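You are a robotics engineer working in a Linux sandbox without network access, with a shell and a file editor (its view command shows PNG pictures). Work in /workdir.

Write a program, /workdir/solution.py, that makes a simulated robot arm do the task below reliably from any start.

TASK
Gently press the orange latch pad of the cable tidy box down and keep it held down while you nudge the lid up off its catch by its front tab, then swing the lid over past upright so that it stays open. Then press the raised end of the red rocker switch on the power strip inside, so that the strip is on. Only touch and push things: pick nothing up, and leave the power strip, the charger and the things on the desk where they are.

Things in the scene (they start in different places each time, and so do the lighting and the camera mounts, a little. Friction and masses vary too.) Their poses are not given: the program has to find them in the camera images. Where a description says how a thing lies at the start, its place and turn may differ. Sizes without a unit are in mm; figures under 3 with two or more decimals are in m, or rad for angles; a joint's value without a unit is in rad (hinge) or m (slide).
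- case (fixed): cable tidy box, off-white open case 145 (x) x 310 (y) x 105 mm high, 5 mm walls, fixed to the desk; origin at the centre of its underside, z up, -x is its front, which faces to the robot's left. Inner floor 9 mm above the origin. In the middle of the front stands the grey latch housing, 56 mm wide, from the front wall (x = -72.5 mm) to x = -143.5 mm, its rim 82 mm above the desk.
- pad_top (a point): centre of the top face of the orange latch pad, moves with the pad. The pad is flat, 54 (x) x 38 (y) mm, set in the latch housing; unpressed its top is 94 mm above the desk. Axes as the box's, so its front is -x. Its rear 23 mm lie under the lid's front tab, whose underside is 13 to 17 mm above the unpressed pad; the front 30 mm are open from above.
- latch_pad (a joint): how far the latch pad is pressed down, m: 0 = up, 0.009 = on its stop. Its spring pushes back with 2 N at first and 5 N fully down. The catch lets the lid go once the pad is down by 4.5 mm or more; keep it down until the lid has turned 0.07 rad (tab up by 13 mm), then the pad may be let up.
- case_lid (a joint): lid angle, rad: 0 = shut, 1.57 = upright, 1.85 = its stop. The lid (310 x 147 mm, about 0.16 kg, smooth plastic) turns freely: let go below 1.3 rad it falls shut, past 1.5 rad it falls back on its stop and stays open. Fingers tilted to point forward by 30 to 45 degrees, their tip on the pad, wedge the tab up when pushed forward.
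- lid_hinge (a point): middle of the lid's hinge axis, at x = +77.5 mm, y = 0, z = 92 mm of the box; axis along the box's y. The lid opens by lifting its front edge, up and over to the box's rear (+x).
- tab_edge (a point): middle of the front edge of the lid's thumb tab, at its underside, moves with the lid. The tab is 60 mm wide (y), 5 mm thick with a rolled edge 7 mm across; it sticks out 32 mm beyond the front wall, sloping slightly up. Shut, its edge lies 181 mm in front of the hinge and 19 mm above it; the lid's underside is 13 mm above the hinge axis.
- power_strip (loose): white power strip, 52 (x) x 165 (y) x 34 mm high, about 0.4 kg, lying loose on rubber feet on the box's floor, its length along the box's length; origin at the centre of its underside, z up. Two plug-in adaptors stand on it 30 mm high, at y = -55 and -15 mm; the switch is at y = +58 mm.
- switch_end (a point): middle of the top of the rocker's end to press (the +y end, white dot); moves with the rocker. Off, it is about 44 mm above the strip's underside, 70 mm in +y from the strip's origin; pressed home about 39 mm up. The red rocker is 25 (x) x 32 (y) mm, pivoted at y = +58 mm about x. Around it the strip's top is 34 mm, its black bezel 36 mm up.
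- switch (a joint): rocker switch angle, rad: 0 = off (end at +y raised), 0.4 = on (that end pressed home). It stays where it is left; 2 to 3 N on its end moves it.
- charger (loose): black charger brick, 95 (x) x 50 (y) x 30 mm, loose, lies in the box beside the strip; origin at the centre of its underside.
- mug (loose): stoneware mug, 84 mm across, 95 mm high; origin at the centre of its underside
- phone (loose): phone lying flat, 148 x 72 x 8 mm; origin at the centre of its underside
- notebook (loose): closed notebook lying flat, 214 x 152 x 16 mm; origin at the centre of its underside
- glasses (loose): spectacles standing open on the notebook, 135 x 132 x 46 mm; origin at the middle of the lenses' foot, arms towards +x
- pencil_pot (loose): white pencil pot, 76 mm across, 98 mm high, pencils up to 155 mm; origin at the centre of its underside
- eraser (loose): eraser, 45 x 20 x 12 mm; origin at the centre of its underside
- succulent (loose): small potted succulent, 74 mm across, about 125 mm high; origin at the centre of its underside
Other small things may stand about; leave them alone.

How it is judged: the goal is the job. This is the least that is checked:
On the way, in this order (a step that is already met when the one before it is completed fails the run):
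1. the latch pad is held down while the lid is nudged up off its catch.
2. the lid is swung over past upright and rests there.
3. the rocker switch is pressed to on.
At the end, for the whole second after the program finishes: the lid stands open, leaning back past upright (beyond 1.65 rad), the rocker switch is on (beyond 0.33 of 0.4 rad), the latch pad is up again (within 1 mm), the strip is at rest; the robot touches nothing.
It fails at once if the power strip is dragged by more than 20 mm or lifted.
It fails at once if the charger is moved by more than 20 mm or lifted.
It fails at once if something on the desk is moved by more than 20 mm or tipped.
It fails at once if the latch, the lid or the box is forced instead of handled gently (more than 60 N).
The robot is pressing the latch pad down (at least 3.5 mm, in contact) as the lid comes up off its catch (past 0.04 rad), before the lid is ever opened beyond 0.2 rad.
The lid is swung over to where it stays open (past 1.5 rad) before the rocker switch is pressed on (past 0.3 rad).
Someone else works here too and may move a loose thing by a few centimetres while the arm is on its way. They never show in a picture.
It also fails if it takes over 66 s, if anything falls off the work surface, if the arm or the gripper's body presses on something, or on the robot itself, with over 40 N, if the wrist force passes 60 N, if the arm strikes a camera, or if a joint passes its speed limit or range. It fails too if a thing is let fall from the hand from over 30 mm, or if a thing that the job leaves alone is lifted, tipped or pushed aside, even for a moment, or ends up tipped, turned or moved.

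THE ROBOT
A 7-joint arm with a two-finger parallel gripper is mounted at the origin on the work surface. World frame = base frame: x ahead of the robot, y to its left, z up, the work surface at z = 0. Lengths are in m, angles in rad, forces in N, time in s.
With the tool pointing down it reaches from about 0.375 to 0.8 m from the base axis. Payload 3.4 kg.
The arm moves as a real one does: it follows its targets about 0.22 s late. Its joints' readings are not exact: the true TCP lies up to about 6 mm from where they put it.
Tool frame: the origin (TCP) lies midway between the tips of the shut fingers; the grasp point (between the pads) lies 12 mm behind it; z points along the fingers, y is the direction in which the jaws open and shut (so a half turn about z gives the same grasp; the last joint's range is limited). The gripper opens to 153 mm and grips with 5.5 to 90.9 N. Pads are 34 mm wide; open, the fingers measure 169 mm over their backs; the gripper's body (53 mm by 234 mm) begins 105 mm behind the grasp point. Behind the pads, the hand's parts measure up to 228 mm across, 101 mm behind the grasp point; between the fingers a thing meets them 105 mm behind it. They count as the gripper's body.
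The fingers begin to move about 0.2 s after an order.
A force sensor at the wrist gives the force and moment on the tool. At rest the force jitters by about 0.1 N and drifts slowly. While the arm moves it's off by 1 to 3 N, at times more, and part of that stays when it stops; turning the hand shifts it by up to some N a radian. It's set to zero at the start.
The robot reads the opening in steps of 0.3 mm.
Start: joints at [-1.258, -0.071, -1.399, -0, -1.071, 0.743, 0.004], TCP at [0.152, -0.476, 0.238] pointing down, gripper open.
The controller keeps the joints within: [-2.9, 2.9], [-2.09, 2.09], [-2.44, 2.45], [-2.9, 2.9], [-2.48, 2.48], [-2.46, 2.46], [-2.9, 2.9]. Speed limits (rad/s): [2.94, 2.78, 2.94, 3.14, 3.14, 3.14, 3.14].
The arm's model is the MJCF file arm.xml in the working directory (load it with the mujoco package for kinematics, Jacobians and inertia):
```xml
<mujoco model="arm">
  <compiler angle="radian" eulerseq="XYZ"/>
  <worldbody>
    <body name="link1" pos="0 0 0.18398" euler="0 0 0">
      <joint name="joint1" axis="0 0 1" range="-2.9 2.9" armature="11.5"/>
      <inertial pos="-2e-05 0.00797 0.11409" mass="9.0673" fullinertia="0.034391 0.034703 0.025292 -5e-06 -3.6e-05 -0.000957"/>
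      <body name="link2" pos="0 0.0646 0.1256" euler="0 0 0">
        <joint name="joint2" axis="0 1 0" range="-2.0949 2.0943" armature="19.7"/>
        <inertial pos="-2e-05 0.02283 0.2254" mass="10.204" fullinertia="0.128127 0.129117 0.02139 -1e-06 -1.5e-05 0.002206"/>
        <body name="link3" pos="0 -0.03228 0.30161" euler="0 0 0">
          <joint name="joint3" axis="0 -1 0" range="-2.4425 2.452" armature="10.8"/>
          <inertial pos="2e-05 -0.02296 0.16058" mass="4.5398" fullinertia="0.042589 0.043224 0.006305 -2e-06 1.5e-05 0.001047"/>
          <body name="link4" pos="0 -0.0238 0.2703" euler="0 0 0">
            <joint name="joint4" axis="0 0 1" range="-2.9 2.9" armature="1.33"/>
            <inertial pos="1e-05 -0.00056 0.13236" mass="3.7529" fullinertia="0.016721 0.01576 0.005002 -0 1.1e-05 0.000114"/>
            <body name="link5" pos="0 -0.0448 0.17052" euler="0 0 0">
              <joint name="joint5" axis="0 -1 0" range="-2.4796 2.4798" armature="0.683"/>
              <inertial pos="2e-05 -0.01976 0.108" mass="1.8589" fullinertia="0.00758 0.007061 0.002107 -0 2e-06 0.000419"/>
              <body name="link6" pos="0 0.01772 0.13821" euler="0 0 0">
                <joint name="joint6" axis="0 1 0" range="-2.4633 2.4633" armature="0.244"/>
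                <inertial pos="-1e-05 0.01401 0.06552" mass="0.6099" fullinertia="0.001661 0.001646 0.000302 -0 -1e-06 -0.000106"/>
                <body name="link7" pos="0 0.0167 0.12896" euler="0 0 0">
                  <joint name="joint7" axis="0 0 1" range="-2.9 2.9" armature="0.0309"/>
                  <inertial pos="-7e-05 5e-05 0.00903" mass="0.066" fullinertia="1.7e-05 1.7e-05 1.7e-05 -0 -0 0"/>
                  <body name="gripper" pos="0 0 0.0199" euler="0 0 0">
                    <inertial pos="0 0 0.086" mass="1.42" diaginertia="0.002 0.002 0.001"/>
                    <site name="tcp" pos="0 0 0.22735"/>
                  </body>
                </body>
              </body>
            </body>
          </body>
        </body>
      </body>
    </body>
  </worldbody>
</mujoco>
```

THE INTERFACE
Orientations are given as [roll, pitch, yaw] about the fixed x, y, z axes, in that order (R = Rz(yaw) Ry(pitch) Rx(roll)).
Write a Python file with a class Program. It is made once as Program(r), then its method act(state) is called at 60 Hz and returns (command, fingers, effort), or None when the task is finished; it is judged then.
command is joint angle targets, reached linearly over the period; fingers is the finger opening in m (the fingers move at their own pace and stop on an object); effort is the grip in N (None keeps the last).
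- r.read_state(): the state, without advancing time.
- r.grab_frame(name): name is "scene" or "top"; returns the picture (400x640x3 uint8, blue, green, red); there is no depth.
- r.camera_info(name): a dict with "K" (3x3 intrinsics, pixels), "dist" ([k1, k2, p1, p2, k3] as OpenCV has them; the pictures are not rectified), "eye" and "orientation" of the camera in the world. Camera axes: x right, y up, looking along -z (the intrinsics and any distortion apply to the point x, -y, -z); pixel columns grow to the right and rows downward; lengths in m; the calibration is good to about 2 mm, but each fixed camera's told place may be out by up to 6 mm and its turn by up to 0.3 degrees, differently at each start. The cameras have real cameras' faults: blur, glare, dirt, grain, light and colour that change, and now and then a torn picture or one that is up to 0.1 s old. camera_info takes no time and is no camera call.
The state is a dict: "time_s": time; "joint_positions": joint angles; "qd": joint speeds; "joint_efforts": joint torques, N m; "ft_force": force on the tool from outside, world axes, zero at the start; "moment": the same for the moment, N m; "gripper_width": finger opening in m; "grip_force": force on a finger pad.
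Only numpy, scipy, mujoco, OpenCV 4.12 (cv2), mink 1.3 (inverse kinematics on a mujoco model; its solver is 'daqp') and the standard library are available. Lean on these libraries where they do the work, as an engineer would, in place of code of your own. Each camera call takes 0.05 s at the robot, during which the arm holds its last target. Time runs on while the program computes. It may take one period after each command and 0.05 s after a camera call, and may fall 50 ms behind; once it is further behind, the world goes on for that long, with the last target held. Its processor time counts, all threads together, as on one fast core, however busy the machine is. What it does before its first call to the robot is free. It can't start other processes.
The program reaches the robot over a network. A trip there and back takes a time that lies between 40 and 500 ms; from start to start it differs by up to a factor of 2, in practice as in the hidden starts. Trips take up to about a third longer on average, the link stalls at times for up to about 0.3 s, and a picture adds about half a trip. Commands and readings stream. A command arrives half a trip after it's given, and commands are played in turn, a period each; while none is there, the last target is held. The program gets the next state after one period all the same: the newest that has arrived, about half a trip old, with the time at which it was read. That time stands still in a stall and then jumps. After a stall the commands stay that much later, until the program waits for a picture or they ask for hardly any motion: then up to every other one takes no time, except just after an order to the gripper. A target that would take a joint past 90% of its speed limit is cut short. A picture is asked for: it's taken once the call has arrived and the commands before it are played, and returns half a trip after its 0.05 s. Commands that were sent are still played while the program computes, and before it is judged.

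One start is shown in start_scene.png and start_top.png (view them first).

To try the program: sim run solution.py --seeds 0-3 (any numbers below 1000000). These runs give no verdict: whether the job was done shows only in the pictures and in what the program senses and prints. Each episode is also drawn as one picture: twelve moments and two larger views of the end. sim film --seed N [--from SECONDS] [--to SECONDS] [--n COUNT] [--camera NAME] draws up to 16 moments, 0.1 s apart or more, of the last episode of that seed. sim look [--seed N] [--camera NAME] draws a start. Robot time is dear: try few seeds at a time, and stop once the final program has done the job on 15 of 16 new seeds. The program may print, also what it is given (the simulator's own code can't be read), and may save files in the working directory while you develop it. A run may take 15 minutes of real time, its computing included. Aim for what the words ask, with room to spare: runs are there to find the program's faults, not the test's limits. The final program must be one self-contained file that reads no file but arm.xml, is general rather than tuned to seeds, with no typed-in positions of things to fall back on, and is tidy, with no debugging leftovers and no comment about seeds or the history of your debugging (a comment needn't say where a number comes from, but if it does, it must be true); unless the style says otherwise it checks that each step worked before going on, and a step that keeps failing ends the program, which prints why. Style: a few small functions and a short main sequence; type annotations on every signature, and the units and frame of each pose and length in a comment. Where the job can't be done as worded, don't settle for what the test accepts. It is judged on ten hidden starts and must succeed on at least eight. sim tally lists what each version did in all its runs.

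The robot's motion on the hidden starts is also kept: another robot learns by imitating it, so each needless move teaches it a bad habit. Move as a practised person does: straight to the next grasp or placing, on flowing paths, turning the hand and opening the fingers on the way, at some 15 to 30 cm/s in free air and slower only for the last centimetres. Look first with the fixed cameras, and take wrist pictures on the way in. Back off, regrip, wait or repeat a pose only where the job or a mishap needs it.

View /workdir/start_scene.png

View /workdir/start_top.png

```bash
cd /workdir; ls -la; sim --help; cat arm.xml | head -5; nproc; python -c "import matplotlib; print('mpl')"
```

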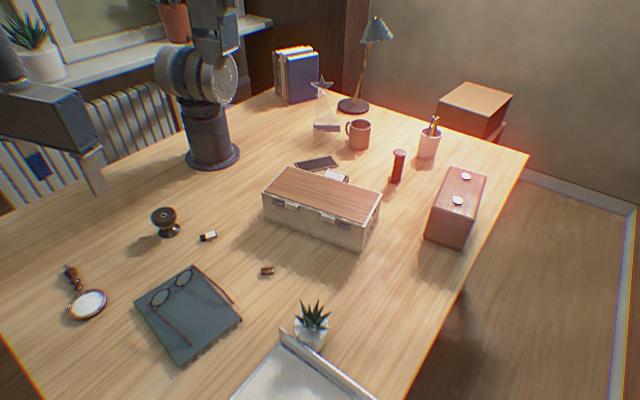

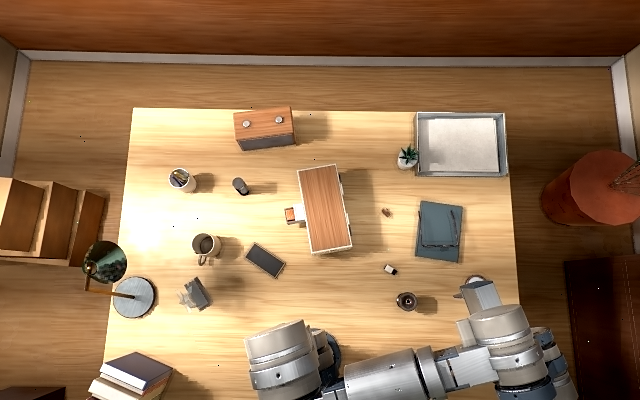

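```text
total 720
drwxr-xr-x  3 agent agent   4096 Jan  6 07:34 .
drwxr-xr-x 23 root  root    4096 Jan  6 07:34 ..
-rw-r--r--  1 agent agent   2423 Jan  1  1970 arm.xml
drwxr-xr-x  2 agent agent   4096 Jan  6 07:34 pics
-rw-r--r--  1 agent agent 393531 Jan  1  1970 start_scene.png
-rw-r--r--  1 agent agent 320719 Jan  1  1970 start_top.png
usage: sim [-h] {run,look,film,tally} ...

positional arguments:
  {run,look,film,tally}

options:
  -h, --help            show this help message and exit
<mujoco model="arm">
  <compiler angle="radian" eulerseq="XYZ"/>
  <worldbody>
    <body name="link1" pos="0 0 0.18398" euler="0 0 0">
      <joint name="joint1" axis="0 0 1" range="-2.9 2.9" armature="11.5"/>
4
Traceback (most recent call last):
  File "<string>", line 1, in <module>
    import matplotlib; print('mpl')
    ^^^^^^^^^^^^^^^^^
ModuleNotFoundError: No module named 'matplotlib'
```

```bash
cd /workdir; sim run --help; sim look --help; sim film --help; ls pics; for s in 1 2 3 4 5 6; do sim look --seed $s --camera top; done; ls pics
```

```text
usage: sim run [-h] [--seeds SEEDS] [--film] program

positional arguments:
  program

options:
  -h, --help     show this help message and exit
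  --seeds SEEDS
  --film
usage: sim look [-h] [--seed SEED] [--camera CAMERA]

options:
  -h, --help       show this help message and exit
  --seed SEED
  --camera CAMERA
usage: sim film [-h] [--seed SEED] [--from START] [--to STOP] [--n N]
                [--camera CAMERA]

options:
  -h, --help       show this help message and exit
  --seed SEED
  --from START
  --to STOP
  --n N
  --camera CAMERA
picture: /workdir/pics/look_1.png
picture: /workdir/pics/look_2.png
picture: /workdir/pics/look_3.png
picture: /workdir/pics/look_4.png
picture: /workdir/pics/look_5.png
picture: /workdir/pics/look_6.png
look_1.png
look_2.png
look_3.png
look_4.png
look_5.png
look_6.png
```

```bash
cd /workdir; mkdir -p data dev; cat > dev/grab.py <<'E'
import numpy as np, cv2, pickle, time, os
class Program:
    def __init__(s,r):
        s.r=r
        d={'info':{n:r.camera_info(n) for n in('top','scene')},'top':[],'scene':[]}
        t=[]
        for i in range(2):
            for n in ('top','scene'):
                d[n].append(r.grab_frame(n)); t.append(r.read_state()['time_s'])
        print(t); print(d['info']); print(r.read_state())
        k=len(os.listdir('/workdir/data'))
        pickle.dump(d,open(f'/workdir/data/g{k}.pkl','wb'))
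    def act(s,st): return None
E
sim run dev/grab.py --seeds 0-3; ls data; python -c "
import cv2;print(cv2.imread('pics/look_1.png').shape)"
```

View /workdir/pics/look_1.png

```text
seed 0: ran (1.97 s)
  peaks (forces smoothed over 0.04 s; joint_speed as a share of its limit): {'wrist_N': 0.03, 'joint_speed': 0.0}
  printed:
    [0.125, 0.2667, 0.475, 0.625]
    {'top': {'K': array([[398.4,   0. , 318. ],
           [  0. , 398.4, 207.5],
           [  0. ,   0. ,   1. ]]), 'dist': array([0.0368, 0.    , 0.    , 0.    , 0.    ]), 'eye': array([ 0.24197926, -0.03180643,  1.50297241]), 'orientation': array([ 0.20003953,  0.00221149, -1.59325084])}, 'scene': {'K': array([[344.30555556,   0.        , 319.5       ],
           [  0.        , 344.30555556, 199.5       ],
           [  0.        ,   0.        ,   1.        ]]), 'dist': array([-0.,  0.,  0.,  0.,  0.]), 'eye': array([ 0.94948466, -0.64015033,  0.76085661]), 'orientation': array([ 0.84169369, -0.00114645,  0.61123665])}}
    {'time_s': 0.625, 'joint_positions': array([-1.25829649e+00, -7.04784034e-02, -1.39860107e+00,  8.16376458e-05,
           -1.07122376e+00,  7.42802880e-01,  3.68949477e-03]), 'qd': array([-2.47603351e-04, -2.33482922e-04, -6.78857343e-05,  9.31850639e-04,
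            9.42021788e-04,  3.06568782e-04,  7.37681948e-04]), 'joint_efforts': array([ 2.94692787e-02, -3.71470148e+01,  4.32145523e+01, -1.33581816e+00,
            3.26556650e+00, -6.57759061e-02, -2.56062387e-03]), 'ft_force': array([-0.13024012,  0.02701601, -0.03359265]), 'moment': array([-0.00043455,  0.00295047, -0.00191713]), 'grip_force': 0.0, 'gripper_width': 0.152803}
seed 1: ran (1.94 s)
  peaks (forces smoothed over 0.04 s; joint_speed as a share of its limit): {'wrist_N': 0.03, 'joint_speed': 0.0}
  printed:
    [0.1167, 0.2917, 0.4417, 0.6083]
    {'top': {'K': array([[398.4,   0. , 318. ],
           [  0. , 398.4, 207.5],
           [  0. ,   0. ,   1. ]]), 'dist': array([0.0368, 0.    , 0.    , 0.    , 0.    ]), 'eye': array([ 0.22447323, -0.02123388,  1.52403181]), 'orientation': array([ 0.20608985,  0.00938187, -1.60763692])}, 'scene': {'K': array([[344.30555556,   0.        , 319.5       ],
           [  0.        , 344.30555556, 199.5       ],
           [  0.        ,   0.        ,   1.        ]]), 'dist': array([-0.,  0.,  0.,  0.,  0.]), 'eye': array([ 0.95227808, -0.6615641 ,  0.72248204]), 'orientation': array([ 0.88406718, -0.00758096,  0.5973868 ])}}
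    {'time_s': 0.6083, 'joint_positions': array([-1.25829482e+00, -7.04662600e-02, -1.39859474e+00,  9.99715672e-05,
           -1.07126361e+00,  7.42788994e-01,  3.70289718e-03]), 'qd': array([ 1.74758896e-04, -4.19537938e-05,  8.28203019e-04, -3.33996784e-04,
            1.32539612e-03,  2.60593985e-04,  8.74100134e-04]), 'joint_efforts': array([ 4.49141137e-02, -3.71711650e+01,  4.31858592e+01, -1.33787470e+00,
            3.31067095e+00,  1.59259656e-02, -9.33766994e-02]), 'ft_force': array([-0.00597063,  0.06192019, -0.35879052]), 'moment': array([ 0.01433309, -0.00084495,  0.00453053]), 'grip_force': 0.0, 'gripper_width': 0.152803}
seed 2: ran (2.27 s)
  peaks (forces smoothed over 0.04 s; joint_speed as a share of its limit): {'wrist_N': 0.03, 'joint_speed': 0.0}
  printed:
    [0.2333, 0.45, 0.6917, 0.9083]
    {'top': {'K': array([[398.4,   0. , 318. ],
           [  0. , 398.4, 207.5],
           [  0. ,   0. ,   1. ]]), 'dist': array([0.0368, 0.    , 0.    , 0.    , 0.    ]), 'eye': array([ 0.23590263, -0.00427857,  1.52934121]), 'orientation': array([ 0.20450869, -0.00227808, -1.65588592])}, 'scene': {'K': array([[344.30555556,   0.        , 319.5       ],
           [  0.        , 344.30555556, 199.5       ],
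           [  0.        ,   0.        ,   1.        ]]), 'dist': array([-0.,  0.,  0.,  0.,  0.]), 'eye': array([ 0.96879298, -0.63399341,  0.74662587]), 'orientation': array([0.84074164, 0.01834529, 0.61539296])}}
    {'time_s': 0.9083, 'joint_positions': array([-1.25829542e+00, -7.04623604e-02, -1.39858966e+00,  7.66385096e-05,
           -1.07125826e+00,  7.42777317e-01,  3.70864576e-03]), 'qd': array([ 7.04143913e-04, -7.45233913e-05, -3.44178447e-04,  4.21941001e-04,
           -1.27964591e-03,  1.09774692e-04, -8.75192044e-04]), 'joint_efforts': array([-1.46878213e-02, -3.71053000e+01,  4.32492955e+01, -1.38125008e+00,
            3.25434300e+00,  5.83606617e-02, -1.55558740e-02]), 'ft_force': array([ 0.03727766,  0.14193289, -0.061997  ]), 'moment': array([ 0.01080226, -0.00302132, -0.01228075]), 'grip_force': 0.0, 'gripper_width': 0.152803}
seed 3: ran (2.11 s)
  peaks (forces smoothed over 0.04 s; joint_speed as a share of its limit): {'wrist_N': 0.03, 'joint_speed': 0.0}
  printed:
    [0.15, 0.3333, 0.5583, 0.7583]
    {'top': {'K': array([[398.4,   0. , 318. ],
           [  0. , 398.4, 207.5],
           [  0. ,   0. ,   1. ]]), 'dist': array([0.0368, 0.    , 0.    , 0.    , 0.    ]), 'eye': array([ 0.24893235, -0.02107682,  1.53025155]), 'orientation': array([ 0.17881348,  0.00337148, -1.54772898])}, 'scene': {'K': array([[344.30555556,   0.        , 319.5       ],
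           [  0.        , 344.30555556, 199.5       ],
           [  0.        ,   0.        ,   1.        ]]), 'dist': array([-0.,  0.,  0.,  0.,  0.]), 'eye': array([ 0.96801681, -0.64943414,  0.74790076]), 'orientation': array([0.8450066 , 0.00417412, 0.61797896])}}
    {'time_s': 0.7583, 'joint_positions': array([-1.25829578e+00, -7.05019457e-02, -1.39861538e+00,  5.71743114e-05,
           -1.07125203e+00,  7.42806671e-01,  3.68428971e-03]), 'qd': array([ 5.09189708e-04,  1.47282717e-04, -7.23052221e-04,  6.67318675e-04,
           -5.12321939e-04, -2.33996845e-04,  4.56699187e-05]), 'joint_efforts': array([-1.89085209e-02, -3.71547958e+01,  4.33002810e+01, -1.34064325e+00,
            3.25697996e+00, -1.66668335e-02, -4.10241690e-03]), 'ft_force': array([ 0.09533035, -0.03179628, -0.14393093]), 'moment': array([-0.01618949, -0.00037647, -0.00197552]), 'grip_force': 0.0, 'gripper_width': 0.152803}
4 run
g0.pkl
g1.pkl
g2.pkl
g3.pkl
(400, 640, 3)
```

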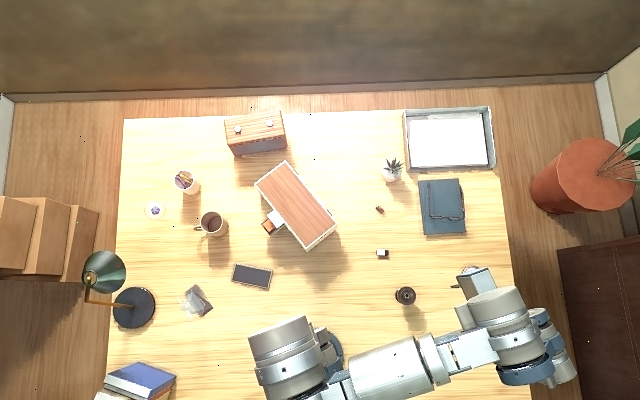

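```bash
cd /workdir; for s in $(seq 7 24); do sim look --seed $s --camera top >/dev/null; cp pics/look_$s.png data/top_$s.png; done; for s in 1 2 3 4 5 6; do cp pics/look_$s.png data/top_$s.png; done;  for s in $(seq 1 24); do sim look --seed $s --camera scene >/dev/null; cp pics/look_$s.png data/scene_$s.png; done
python -c "
import cv2,numpy as np
for n,(a,b,c,d) in dict(top=(120,300,210,410),scene=(110,290,230,430)).items():
  ims=[cv2.resize(cv2.imread(f'data/{n}_{s}.png')[a:b,c:d],None,fx=1.6,fy=1.6,interpolation=cv2.INTER_CUBIC) for s in range(1,25)]
  cv2.imwrite(f'pics/m_{n}.png',np.vstack([np.hstack(ims[i:i+6]) for i in range(0,24,6)]))
"
```

View /workdir/pics/m_top.png

View /workdir/pics/m_scene.png

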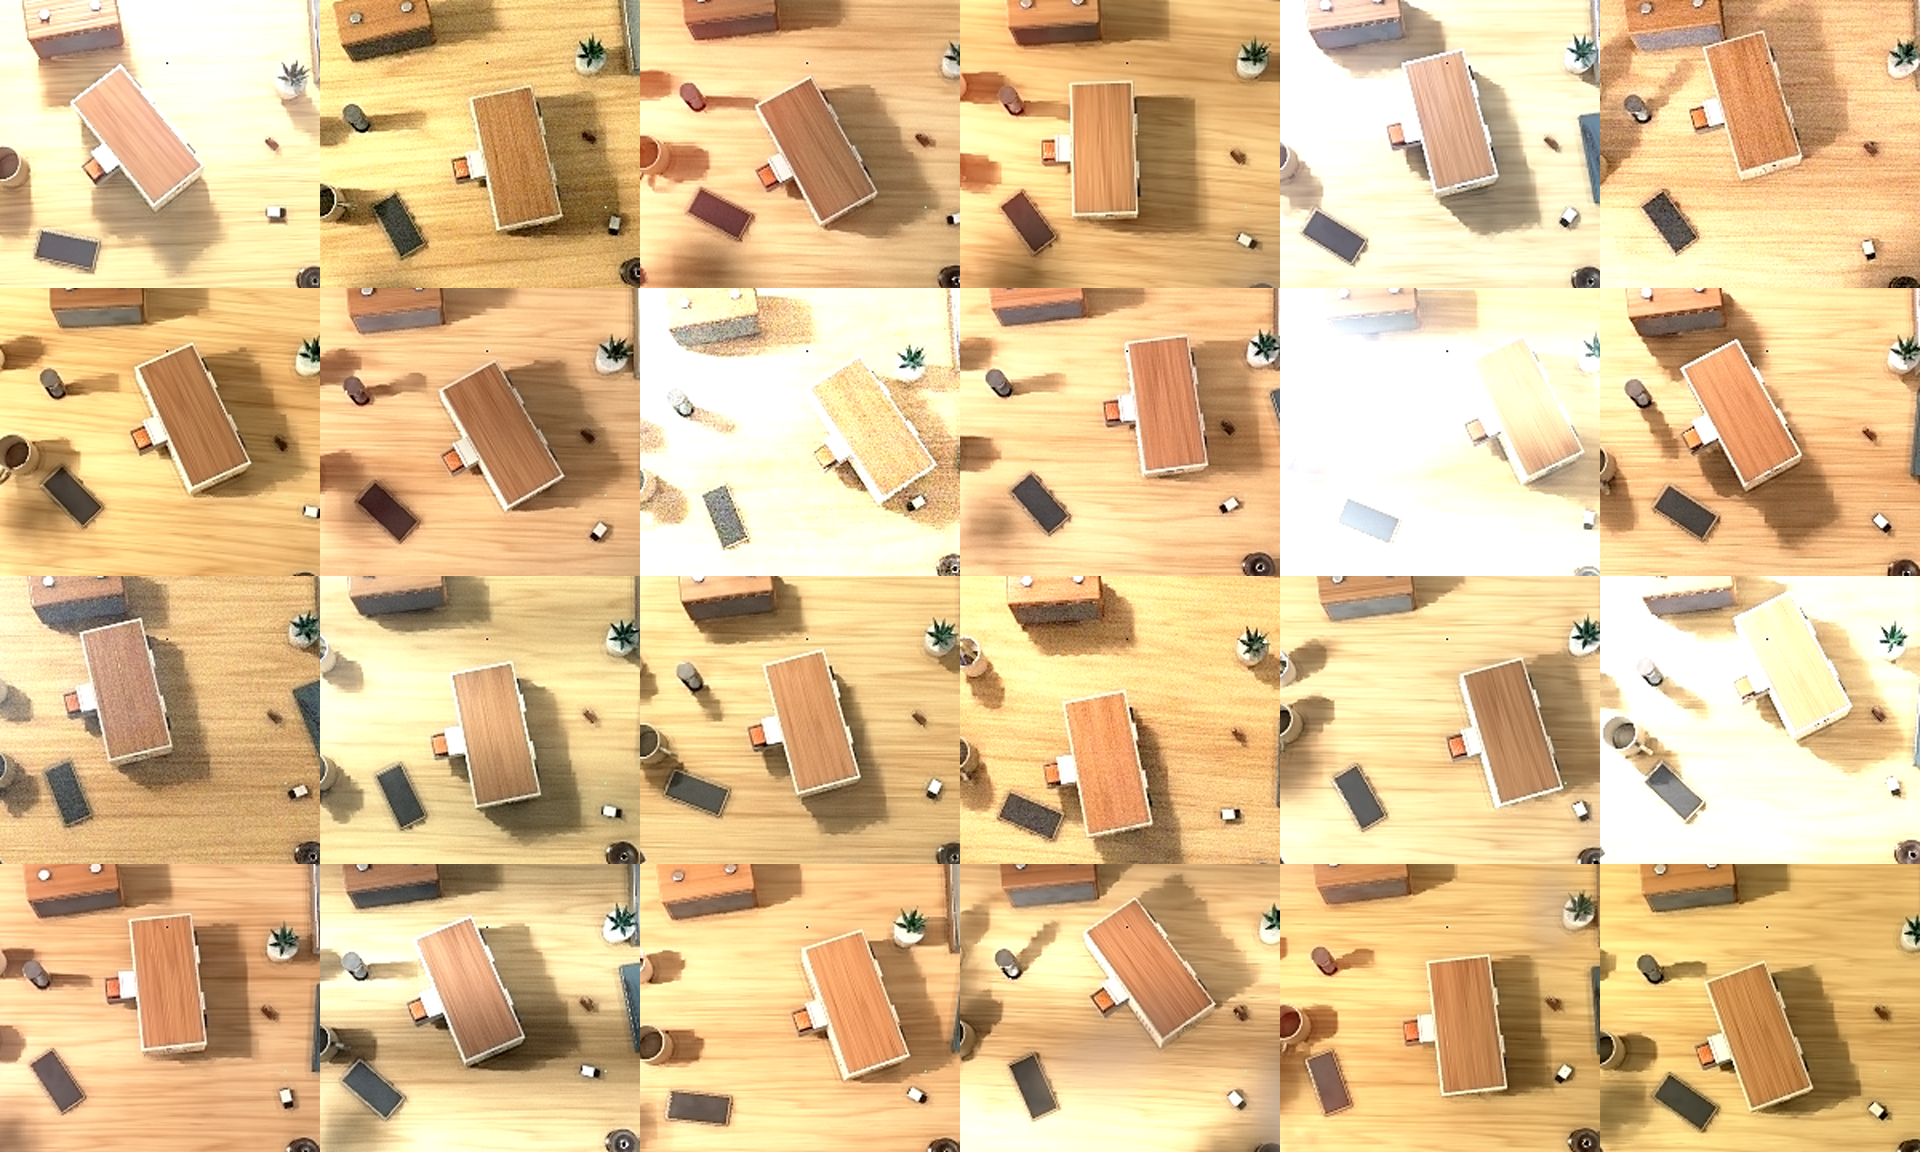

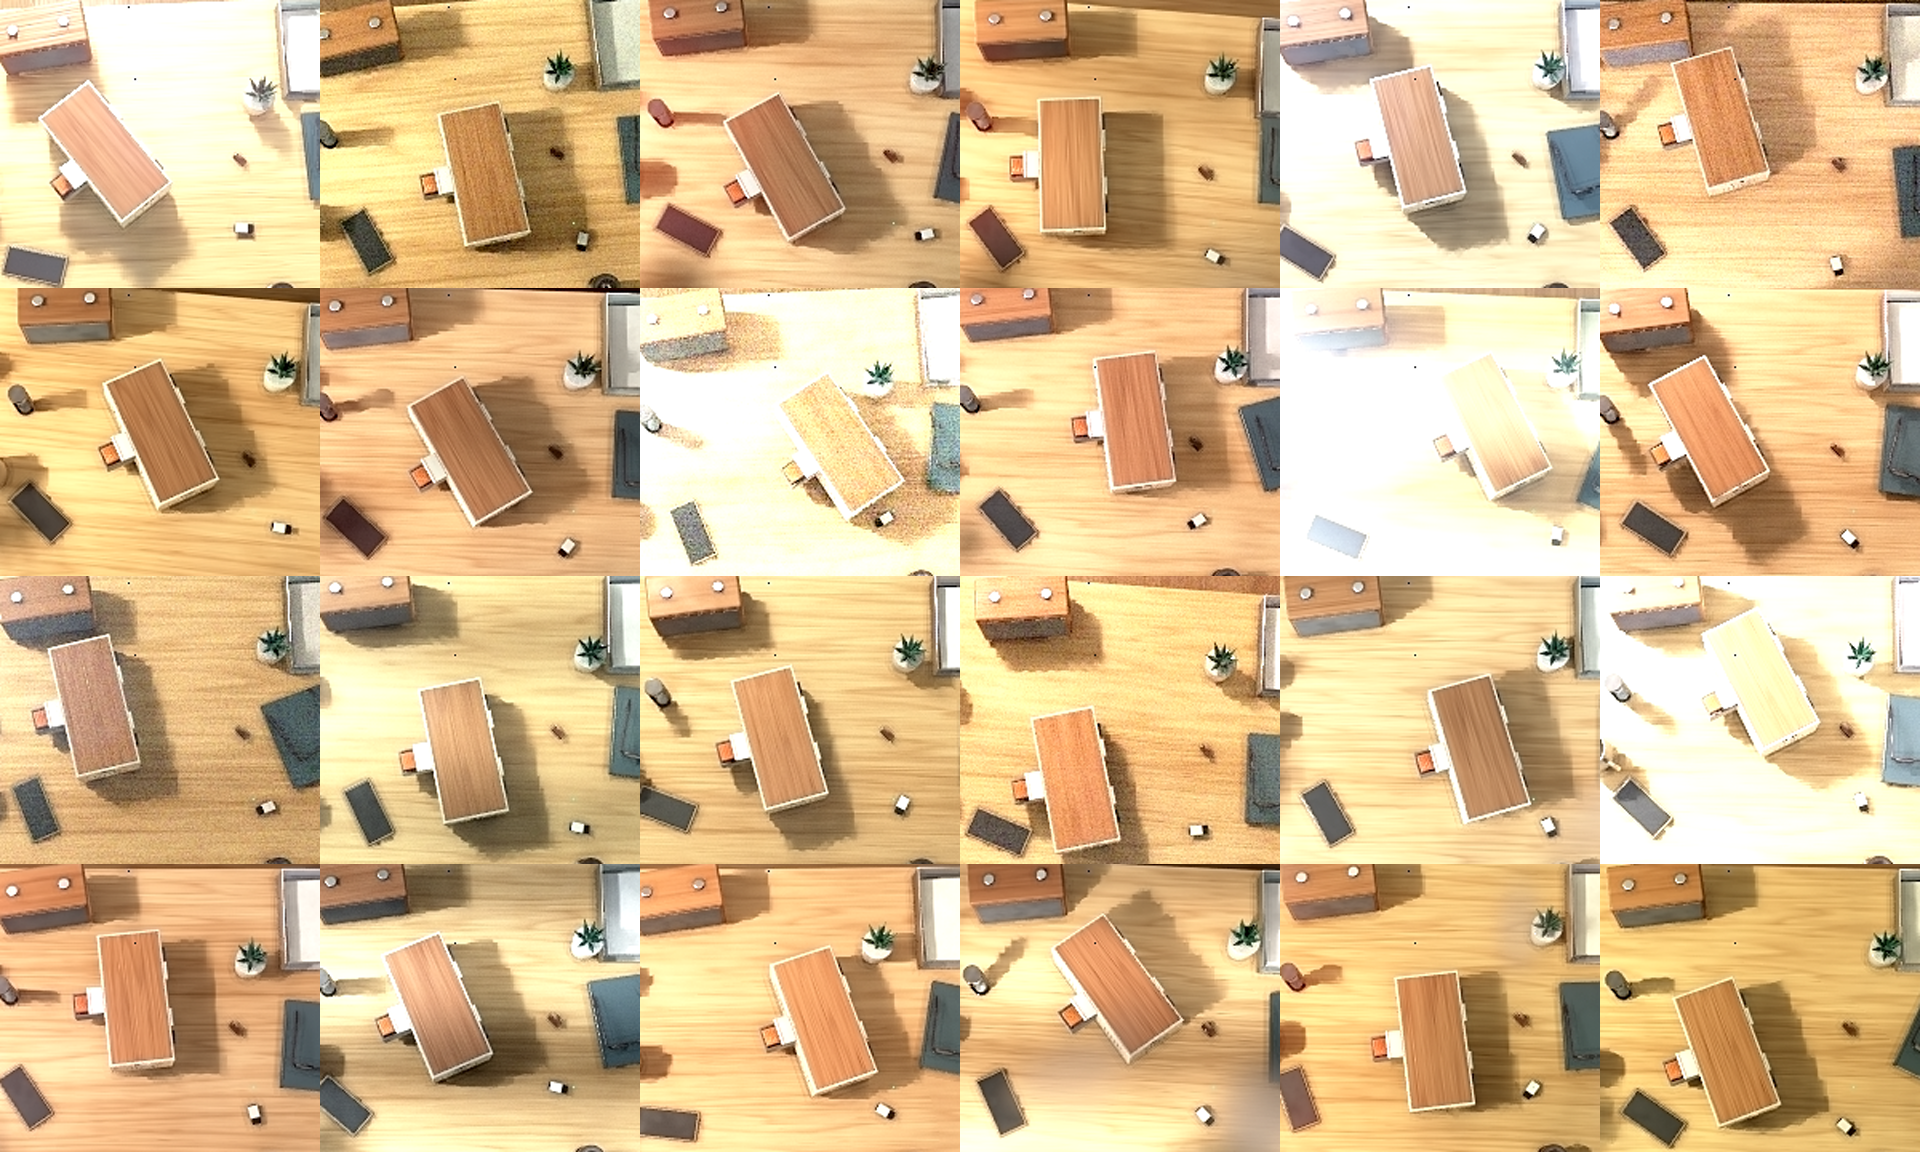

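```bash
cd /workdir; sim look --seed 1 --camera scene; sim look --seed 1 --camera foo; sim look --seed 1; ls -lat pics | head; sim tally
```

```text
picture: /workdir/pics/look_49.png
picture: /workdir/pics/look_51.png
total 26168
-rw-r--r-- 1 agent agent  378430 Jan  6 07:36 look_51.png
drwxr-xr-x 2 agent agent    4096 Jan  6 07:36 .
-rw-r--r-- 1 agent agent  378430 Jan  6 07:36 look_49.png
-rw-r--r-- 1 agent agent 3320638 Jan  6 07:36 m_scene.png
-rw-r--r-- 1 agent agent 3216247 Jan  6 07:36 m_top.png
-rw-r--r-- 1 agent agent  376783 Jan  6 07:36 look_48.png
-rw-r--r-- 1 agent agent  392867 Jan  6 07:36 look_47.png
-rw-r--r-- 1 agent agent  395848 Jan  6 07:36 look_46.png
-rw-r--r-- 1 agent agent  347720 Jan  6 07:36 look_45.png
version 1, dev/grab.py: 4 runs, on seeds 0-3; peak wrist force 0 N, highest fall 0 mm, largest shift of a thing to be left alone 0 mm
The program as it stands hasn't run.
refused: cameras: scene, top
```

```bash
cd /workdir; for s in $(seq 1 24); do cp pics/look_$((s+24)).png data/scene_$s.png; done
python -c "
import cv2,numpy as np
for n,(a,b,c,d) in dict(scene=(120,300,220,420)).items():
  ims=[cv2.resize(cv2.imread(f'data/{n}_{s}.png')[a:b,c:d],None,fx=1.6,fy=1.6,interpolation=cv2.INTER_CUBIC) for s in range(1,25)]
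  cv2.imwrite(f'pics/m_{n}.png',np.vstack([np.hstack(ims[i:i+6]) for i in range(0,24,6)]))
a=cv2.resize(cv2.imread('start_top.png')[150:270,260:380],None,fx=7,fy=7,interpolation=cv2.INTER_CUBIC)
b=cv2.resize(cv2.imread('start_scene.png')[145:265,250:390],None,fx=7,fy=7,interpolation=cv2.INTER_CUBIC)
cv2.imwrite('pics/z.png',np.hstack([a,b]))
"
```

View /workdir/pics/m_scene.png

View /workdir/pics/z.png

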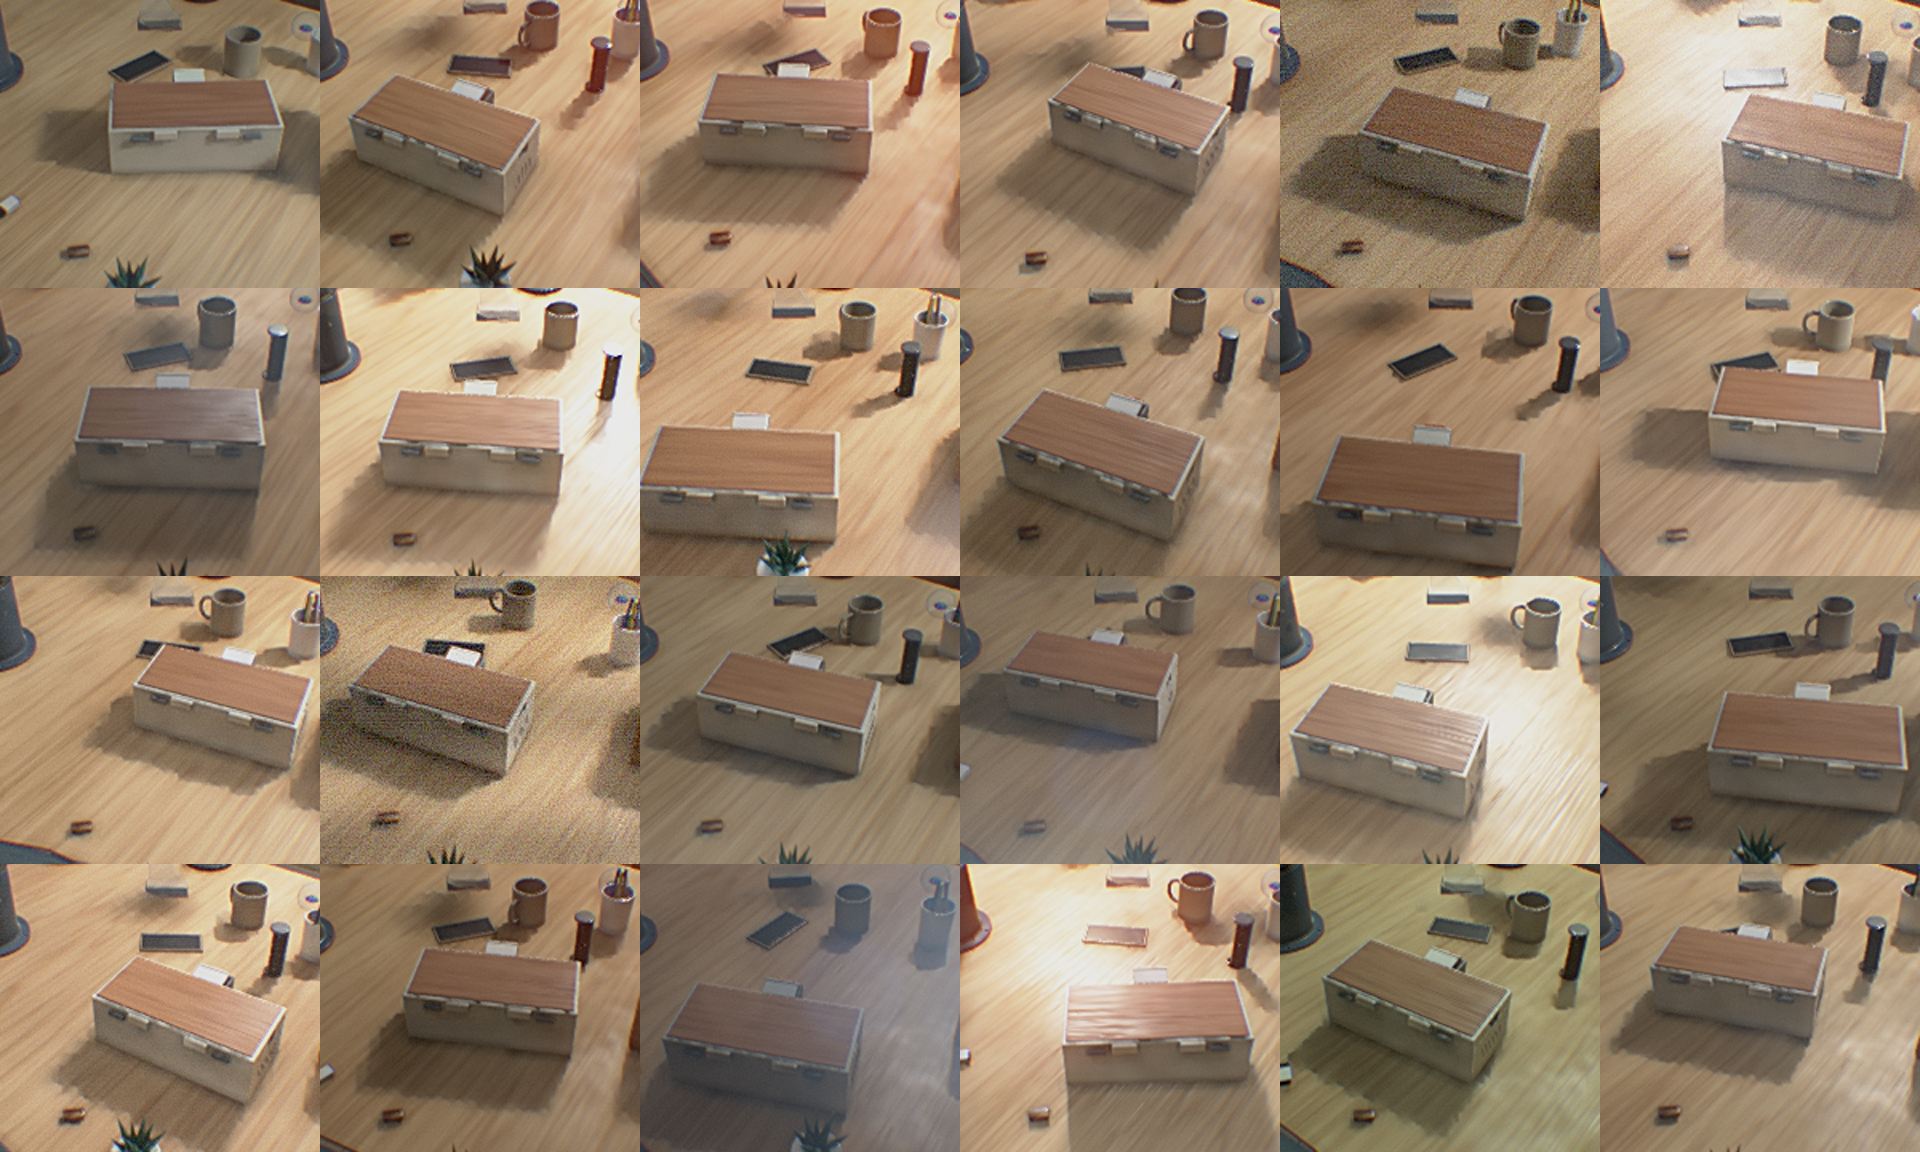

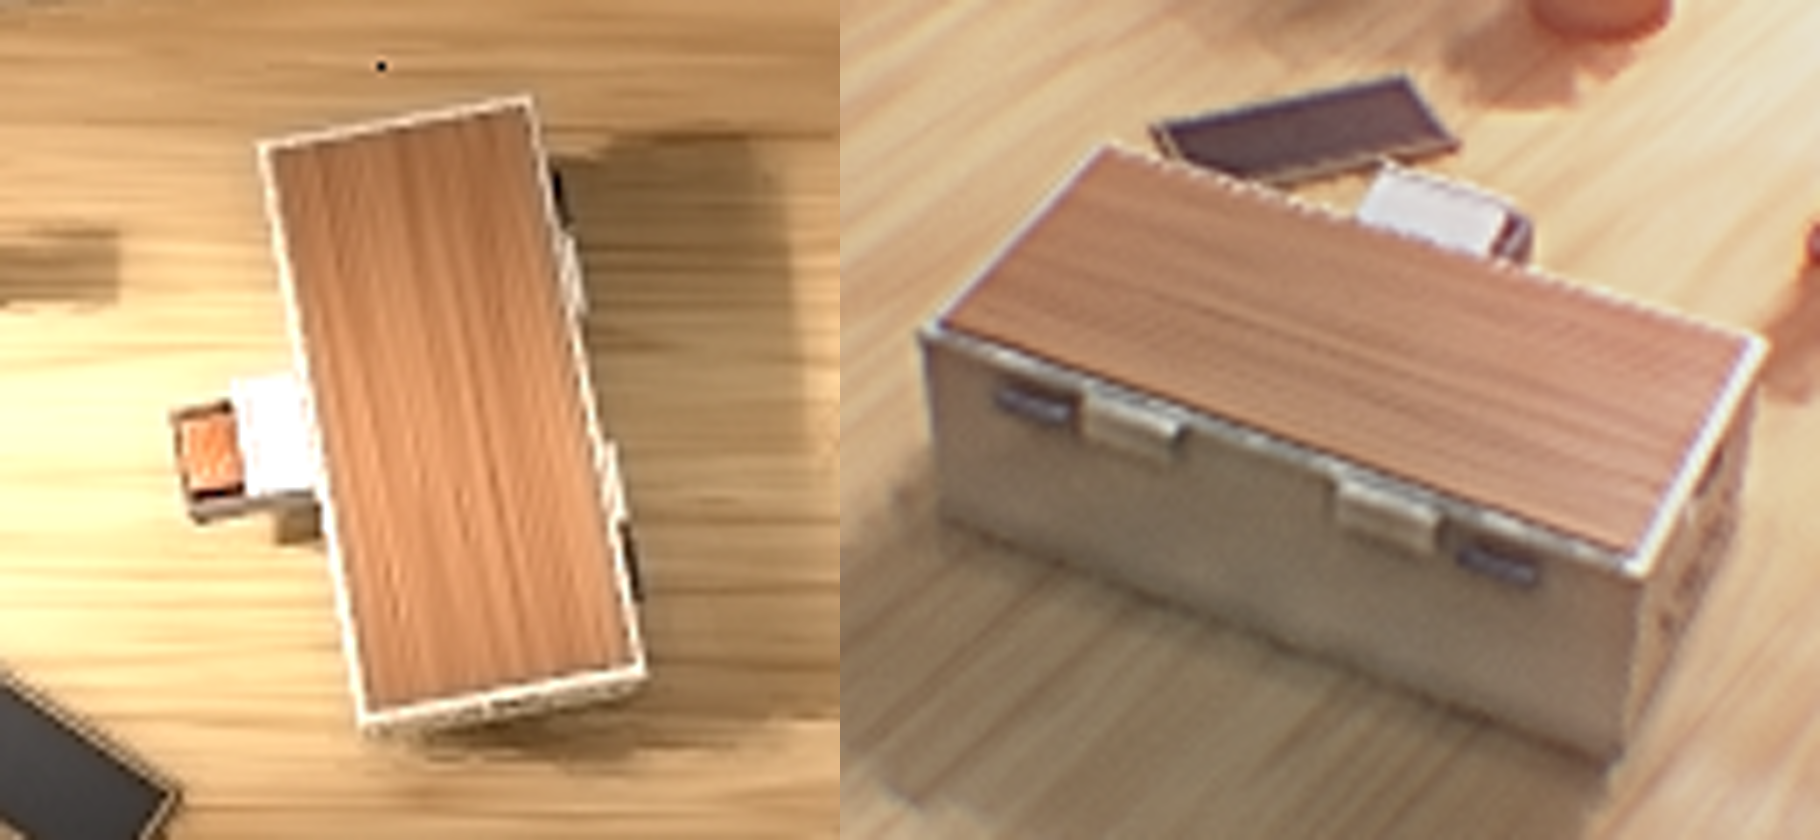

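```bash
cd /workdir; cat > dev/show.py <<'E'
import numpy as np, cv2, pickle, mujoco, mink
from scipy.spatial.transform import Rotation as Ro, Slerp
class Program:
    def __init__(s,r):
        s.r=r; s.m=mujoco.MjModel.from_xml_path('arm.xml'); s.c=mink.Configuration(s.m)
        s.t=mink.FrameTask('tcp','site',1.,.3,lm_damping=1e-3); s.p=mink.PostureTask(s.m,1e-3)
        s.st=r.read_state(); s.c.update(s.st['joint_positions']); s.p.set_target(s.c.q)
        s.g=s.run(); s.log=[]; s.ims=[]
    def mv(s,p,R,T,lin=False):
        X=s.c.get_transform_frame_to_world('tcp','site'); p0=X.translation(); sl=Slerp([0,1],Ro.from_matrix([X.rotation().as_matrix(),R]))
        n=int(T*60)
        for i in range(1,n+1):
            u=i/n
            if not lin: u=u**3*(10-15*u+6*u*u)
            s.t.set_target(mink.SE3.from_rotation_and_translation(mink.SO3.from_matrix(sl(u).as_matrix()),p0+(p-p0)*u))
            for k in range(2): s.c.integrate_inplace(mink.solve_ik(s.c,[s.t,s.p],1/60,'daqp',1e-6),1/60)
            yield s.c.q
    def hold(s,T):
        for i in range(int(T*60)): yield s.c.q
    def run(s):
        ci=s.r.camera_info('scene'); Rc=Ro.from_euler('xyz',ci['orientation']).as_matrix()
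        p=ci['eye']+Rc@np.array([-0.05,-0.03,-.27])
        z=Rc@np.array([.7,-.7,0]); z/=np.linalg.norm(z)
        print(p, s.c.get_transform_frame_to_world('tcp','site').rotation().as_matrix())
        R0=s.c.get_transform_frame_to_world('tcp','site').rotation().as_matrix()
        R=Ro.align_vectors([z],[R0[:,2]])[0].as_matrix()@R0
        x=Rc[:,2]*np.sign(Rc[:,2]@R[:,0]); R=np.c_[x,np.cross(z,x),z]
        yield from s.mv(np.array([.45,-.45,.45]),R0,2)
        yield from s.mv(p,R,2.5); yield from s.hold(.7)
        s.ims.append((s.r.grab_frame('scene'),s.st['joint_positions']))
        R=R@Ro.from_euler('z',np.pi/2*(1 if s.c.q[6]<0 else -1)).as_matrix()
        yield from s.mv(p,R,1.6); yield from s.hold(.7)
        s.ims.append((s.r.grab_frame('scene'),s.st['joint_positions']))
        yield from s.mv(p-[0,0,.02],R,1.3,True); yield from s.hold(.7)
        pickle.dump((ci,s.ims,s.log),open('/workdir/data/show.pkl','wb'))
    def act(s,st):
        s.st=st; q=next(s.g,None)
        s.log.append((st,q))
        return None if q is None else (q,0.,20.)
E
sim run dev/show.py --seeds 2; python -c "
import cv2,pickle,numpy as np
ci,ims,log=pickle.load(open('data/show.pkl','rb'))
cv2.imwrite('pics/z.png',cv2.resize(np.hstack([i[0][:,:480] for i in ims]),None,fx=2,fy=2,interpolation=cv2.INTER_CUBIC))
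np.set_printoptions(precision=2,suppress=True,linewidth=150)
for st,q in log[::10]: print(round(st['time_s'],2),st['ft_force'],st['joint_positions'],st['gripper_width'])
"
```

View /workdir/pics/z.png

```text
seed 2: ran (11.3 s)
  peaks (forces smoothed over 0.04 s; joint_speed as a share of its limit): {'wrist_N': 0.76, 'joint_speed': 0.55}
  printed:
    [ 0.82034903 -0.51705424  0.5451572 ] [[-3.03952189e-01  9.52687281e-01 -1.09947053e-04]
     [ 9.52687095e-01  3.03952199e-01  6.00202453e-04]
     [ 6.05223892e-04  7.76877106e-05 -9.99999814e-01]]
seed 2 drawn, picture: /workdir/pics/film_5_2.png
1 run
0.0 [0. 0. 0.] [-1.26 -0.07 -1.4   0.   -1.07  0.74  0.  ] 0.152803
0.03 [-0.28 -0.15  0.05] [-1.26 -0.07 -1.4   0.   -1.07  0.74  0.  ] 0.152803
0.28 [-0.28  0.08  0.21] [-1.26 -0.07 -1.4   0.   -1.07  0.74  0.  ] 0.151225
0.44 [ 0.04 -0.31 -0.17] [-1.26 -0.07 -1.4   0.   -1.07  0.74  0.  ] 0.11992799999999999
0.6 [-0.5  -0.1  -0.66] [-1.25 -0.07 -1.39  0.   -1.07  0.75  0.01] 0.084949
0.78 [-0.81 -0.61 -0.34] [-1.23 -0.06 -1.36  0.   -1.07  0.77  0.04] 0.044184
0.94 [-1.   -0.1  -0.11] [-1.18 -0.04 -1.31  0.   -1.06  0.8   0.08] 0.009205
1.11 [-0.42 -0.21  0.29] [-1.12  0.   -1.23  0.   -1.05  0.86  0.14] 0.000526
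1.28 [-0.2  -1.31 -0.11] [-1.05  0.06 -1.12  0.   -1.02  0.94  0.22] 0.000526
1.45 [-0.01  0.03 -0.76] [-0.97  0.14 -0.98  0.   -0.97  1.05  0.29] 0.000526
1.62 [ 0.75  0.01 -0.43] [-0.91  0.23 -0.84  0.   -0.91  1.16  0.35] 0.000526
1.78 [ 0.57  0.3  -0.21] [-0.85  0.32 -0.7   0.   -0.83  1.29  0.41] 0.000526
1.95 [-0.17 -0.01  0.28] [-0.81  0.4  -0.59  0.   -0.75  1.4   0.44] 0.000526
2.12 [0.46 0.17 0.05] [-0.79  0.45 -0.52  0.   -0.69  1.48  0.47] 0.000526
2.25 [-0.13 -0.15  0.3 ] [-0.78  0.47 -0.49  0.   -0.67  1.51  0.47] 0.000526
2.45 [-0.16 -0.09 -0.16] [-0.78  0.47 -0.48  0.   -0.66  1.53  0.48] 0.000526
2.61 [-0.41  0.07 -0.24] [-0.78  0.47 -0.48  0.01 -0.65  1.52  0.48] 0.000526
2.78 [-0.33  0.23 -0.82] [-0.78  0.48 -0.48  0.03 -0.64  1.51  0.47] 0.000526
2.94 [-0.57  0.08 -0.38] [-0.79  0.48 -0.47  0.06 -0.63  1.48  0.45] 0.000526
3.09 [-0.03  0.43 -0.3 ] [-0.79  0.48 -0.47  0.1  -0.62  1.44  0.43] 0.000526
3.28 [ 0.02 -0.11 -0.5 ] [-0.8   0.47 -0.47  0.16 -0.6   1.36  0.38] 0.000526
3.44 [-0.48  0.42  0.88] [-0.81  0.48 -0.48  0.23 -0.58  1.28  0.33] 0.000526
3.62 [-0.85 -0.65  0.47] [-0.82  0.49 -0.49  0.32 -0.56  1.18  0.26] 0.000526
3.78 [-0.97  0.79  0.6 ] [-0.83  0.51 -0.5   0.41 -0.53  1.09  0.18] 0.000526
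3.95 [0.54 0.28 0.53] [-0.84  0.54 -0.5   0.5  -0.51  1.02  0.1 ] 0.000526
4.12 [-0.42 -0.52  0.52] [-0.85  0.59 -0.48  0.58 -0.48  0.97  0.02] 0.000526
4.28 [0.74 0.37 0.34] [-0.86  0.63 -0.46  0.65 -0.45  0.94 -0.05] 0.000526
4.45 [0.2  0.38 0.1 ] [-0.86  0.67 -0.43  0.69 -0.43  0.92 -0.1 ] 0.000526
4.62 [ 0.31 -0.36  0.42] [-0.86  0.69 -0.41  0.72 -0.41  0.92 -0.12] 0.000526
4.73 [0.34 0.01 0.54] [-0.86  0.7  -0.41  0.73 -0.41  0.92 -0.13] 0.000526
4.95 [-0.22  0.21  0.07] [-0.86  0.7  -0.41  0.73 -0.41  0.92 -0.13] 0.000526
5.08 [-0.02 -0.06 -0.07] [-0.86  0.7  -0.41  0.73 -0.41  0.92 -0.13] 0.000526
5.49 [-0.03  0.19  0.23] [-0.86  0.71 -0.41  0.73 -0.41  0.92 -0.13] 0.000526
5.64 [-0.07  0.21  0.4 ] [-0.86  0.71 -0.41  0.73 -0.41  0.92 -0.13] 0.000526
5.83 [-0.14 -0.07  0.41] [-0.86  0.71 -0.41  0.73 -0.41  0.92 -0.11] 0.000526
5.99 [-0.24  0.01  0.15] [-0.86  0.71 -0.41  0.73 -0.4   0.92 -0.03] 0.000526
6.16 [-0.15  0.26  0.18] [-0.86  0.7  -0.41  0.73 -0.4   0.92  0.13] 0.000526
6.33 [-0.23  0.11  0.08] [-0.85  0.7  -0.42  0.73 -0.39  0.93  0.37] 0.000526
6.48 [0.02 0.27 0.48] [-0.85  0.7  -0.42  0.73 -0.38  0.93  0.64] 0.000526
6.66 [-0.62 -0.87 -0.36] [-0.85  0.7  -0.42  0.73 -0.37  0.94  0.93] 0.000526
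6.82 [0.64 0.24 0.45] [-0.85  0.7  -0.43  0.73 -0.37  0.94  1.15] 0.000526
6.98 [-0.04 -0.45  0.36] [-0.85  0.69 -0.43  0.73 -0.36  0.95  1.31] 0.000526
7.16 [-0.4  -0.25  0.18] [-0.85  0.69 -0.43  0.73 -0.36  0.95  1.4 ] 0.000526
7.29 [-0.64 -0.38  0.17] [-0.85  0.69 -0.43  0.73 -0.36  0.95  1.42] 0.000526
7.47 [-0.64 -0.24  0.05] [-0.85  0.69 -0.43  0.73 -0.36  0.95  1.43] 0.000526
7.65 [-0.56 -0.31 -0.09] [-0.85  0.69 -0.43  0.73 -0.36  0.95  1.43] 0.000526
8.07 [-0.44  0.05 -0.08] [-0.85  0.69 -0.43  0.73 -0.36  0.95  1.43] 0.000526
8.23 [-0.5  -0.17  0.26] [-0.85  0.69 -0.44  0.73 -0.36  0.95  1.43] 0.000526
8.39 [-0.02 -0.28 -0.18] [-0.85  0.69 -0.44  0.73 -0.36  0.94  1.43] 0.000526
8.57 [-0.08 -0.44 -0.1 ] [-0.85  0.68 -0.45  0.73 -0.37  0.93  1.42] 0.000526
8.73 [-0.02 -0.4  -0.52] [-0.85  0.68 -0.46  0.73 -0.37  0.93  1.42] 0.000526
8.9 [ 0.09 -0.12 -0.17] [-0.85  0.67 -0.47  0.73 -0.38  0.92  1.41] 0.000526
9.07 [-0.19 -0.52  0.01] [-0.85  0.67 -0.48  0.74 -0.38  0.91  1.41] 0.000526
9.22 [ 0.11 -0.49 -0.55] [-0.85  0.67 -0.49  0.74 -0.39  0.9   1.41] 0.000526
9.39 [-0.03 -0.32  0.22] [-0.86  0.66 -0.5   0.74 -0.39  0.89  1.4 ] 0.000526
9.55 [-0.44 -0.23 -0.02] [-0.86  0.66 -0.51  0.74 -0.4   0.89  1.4 ] 0.000526
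9.72 [-0.38 -0.5  -0.07] [-0.86  0.66 -0.51  0.74 -0.4   0.89  1.4 ] 0.000526
```

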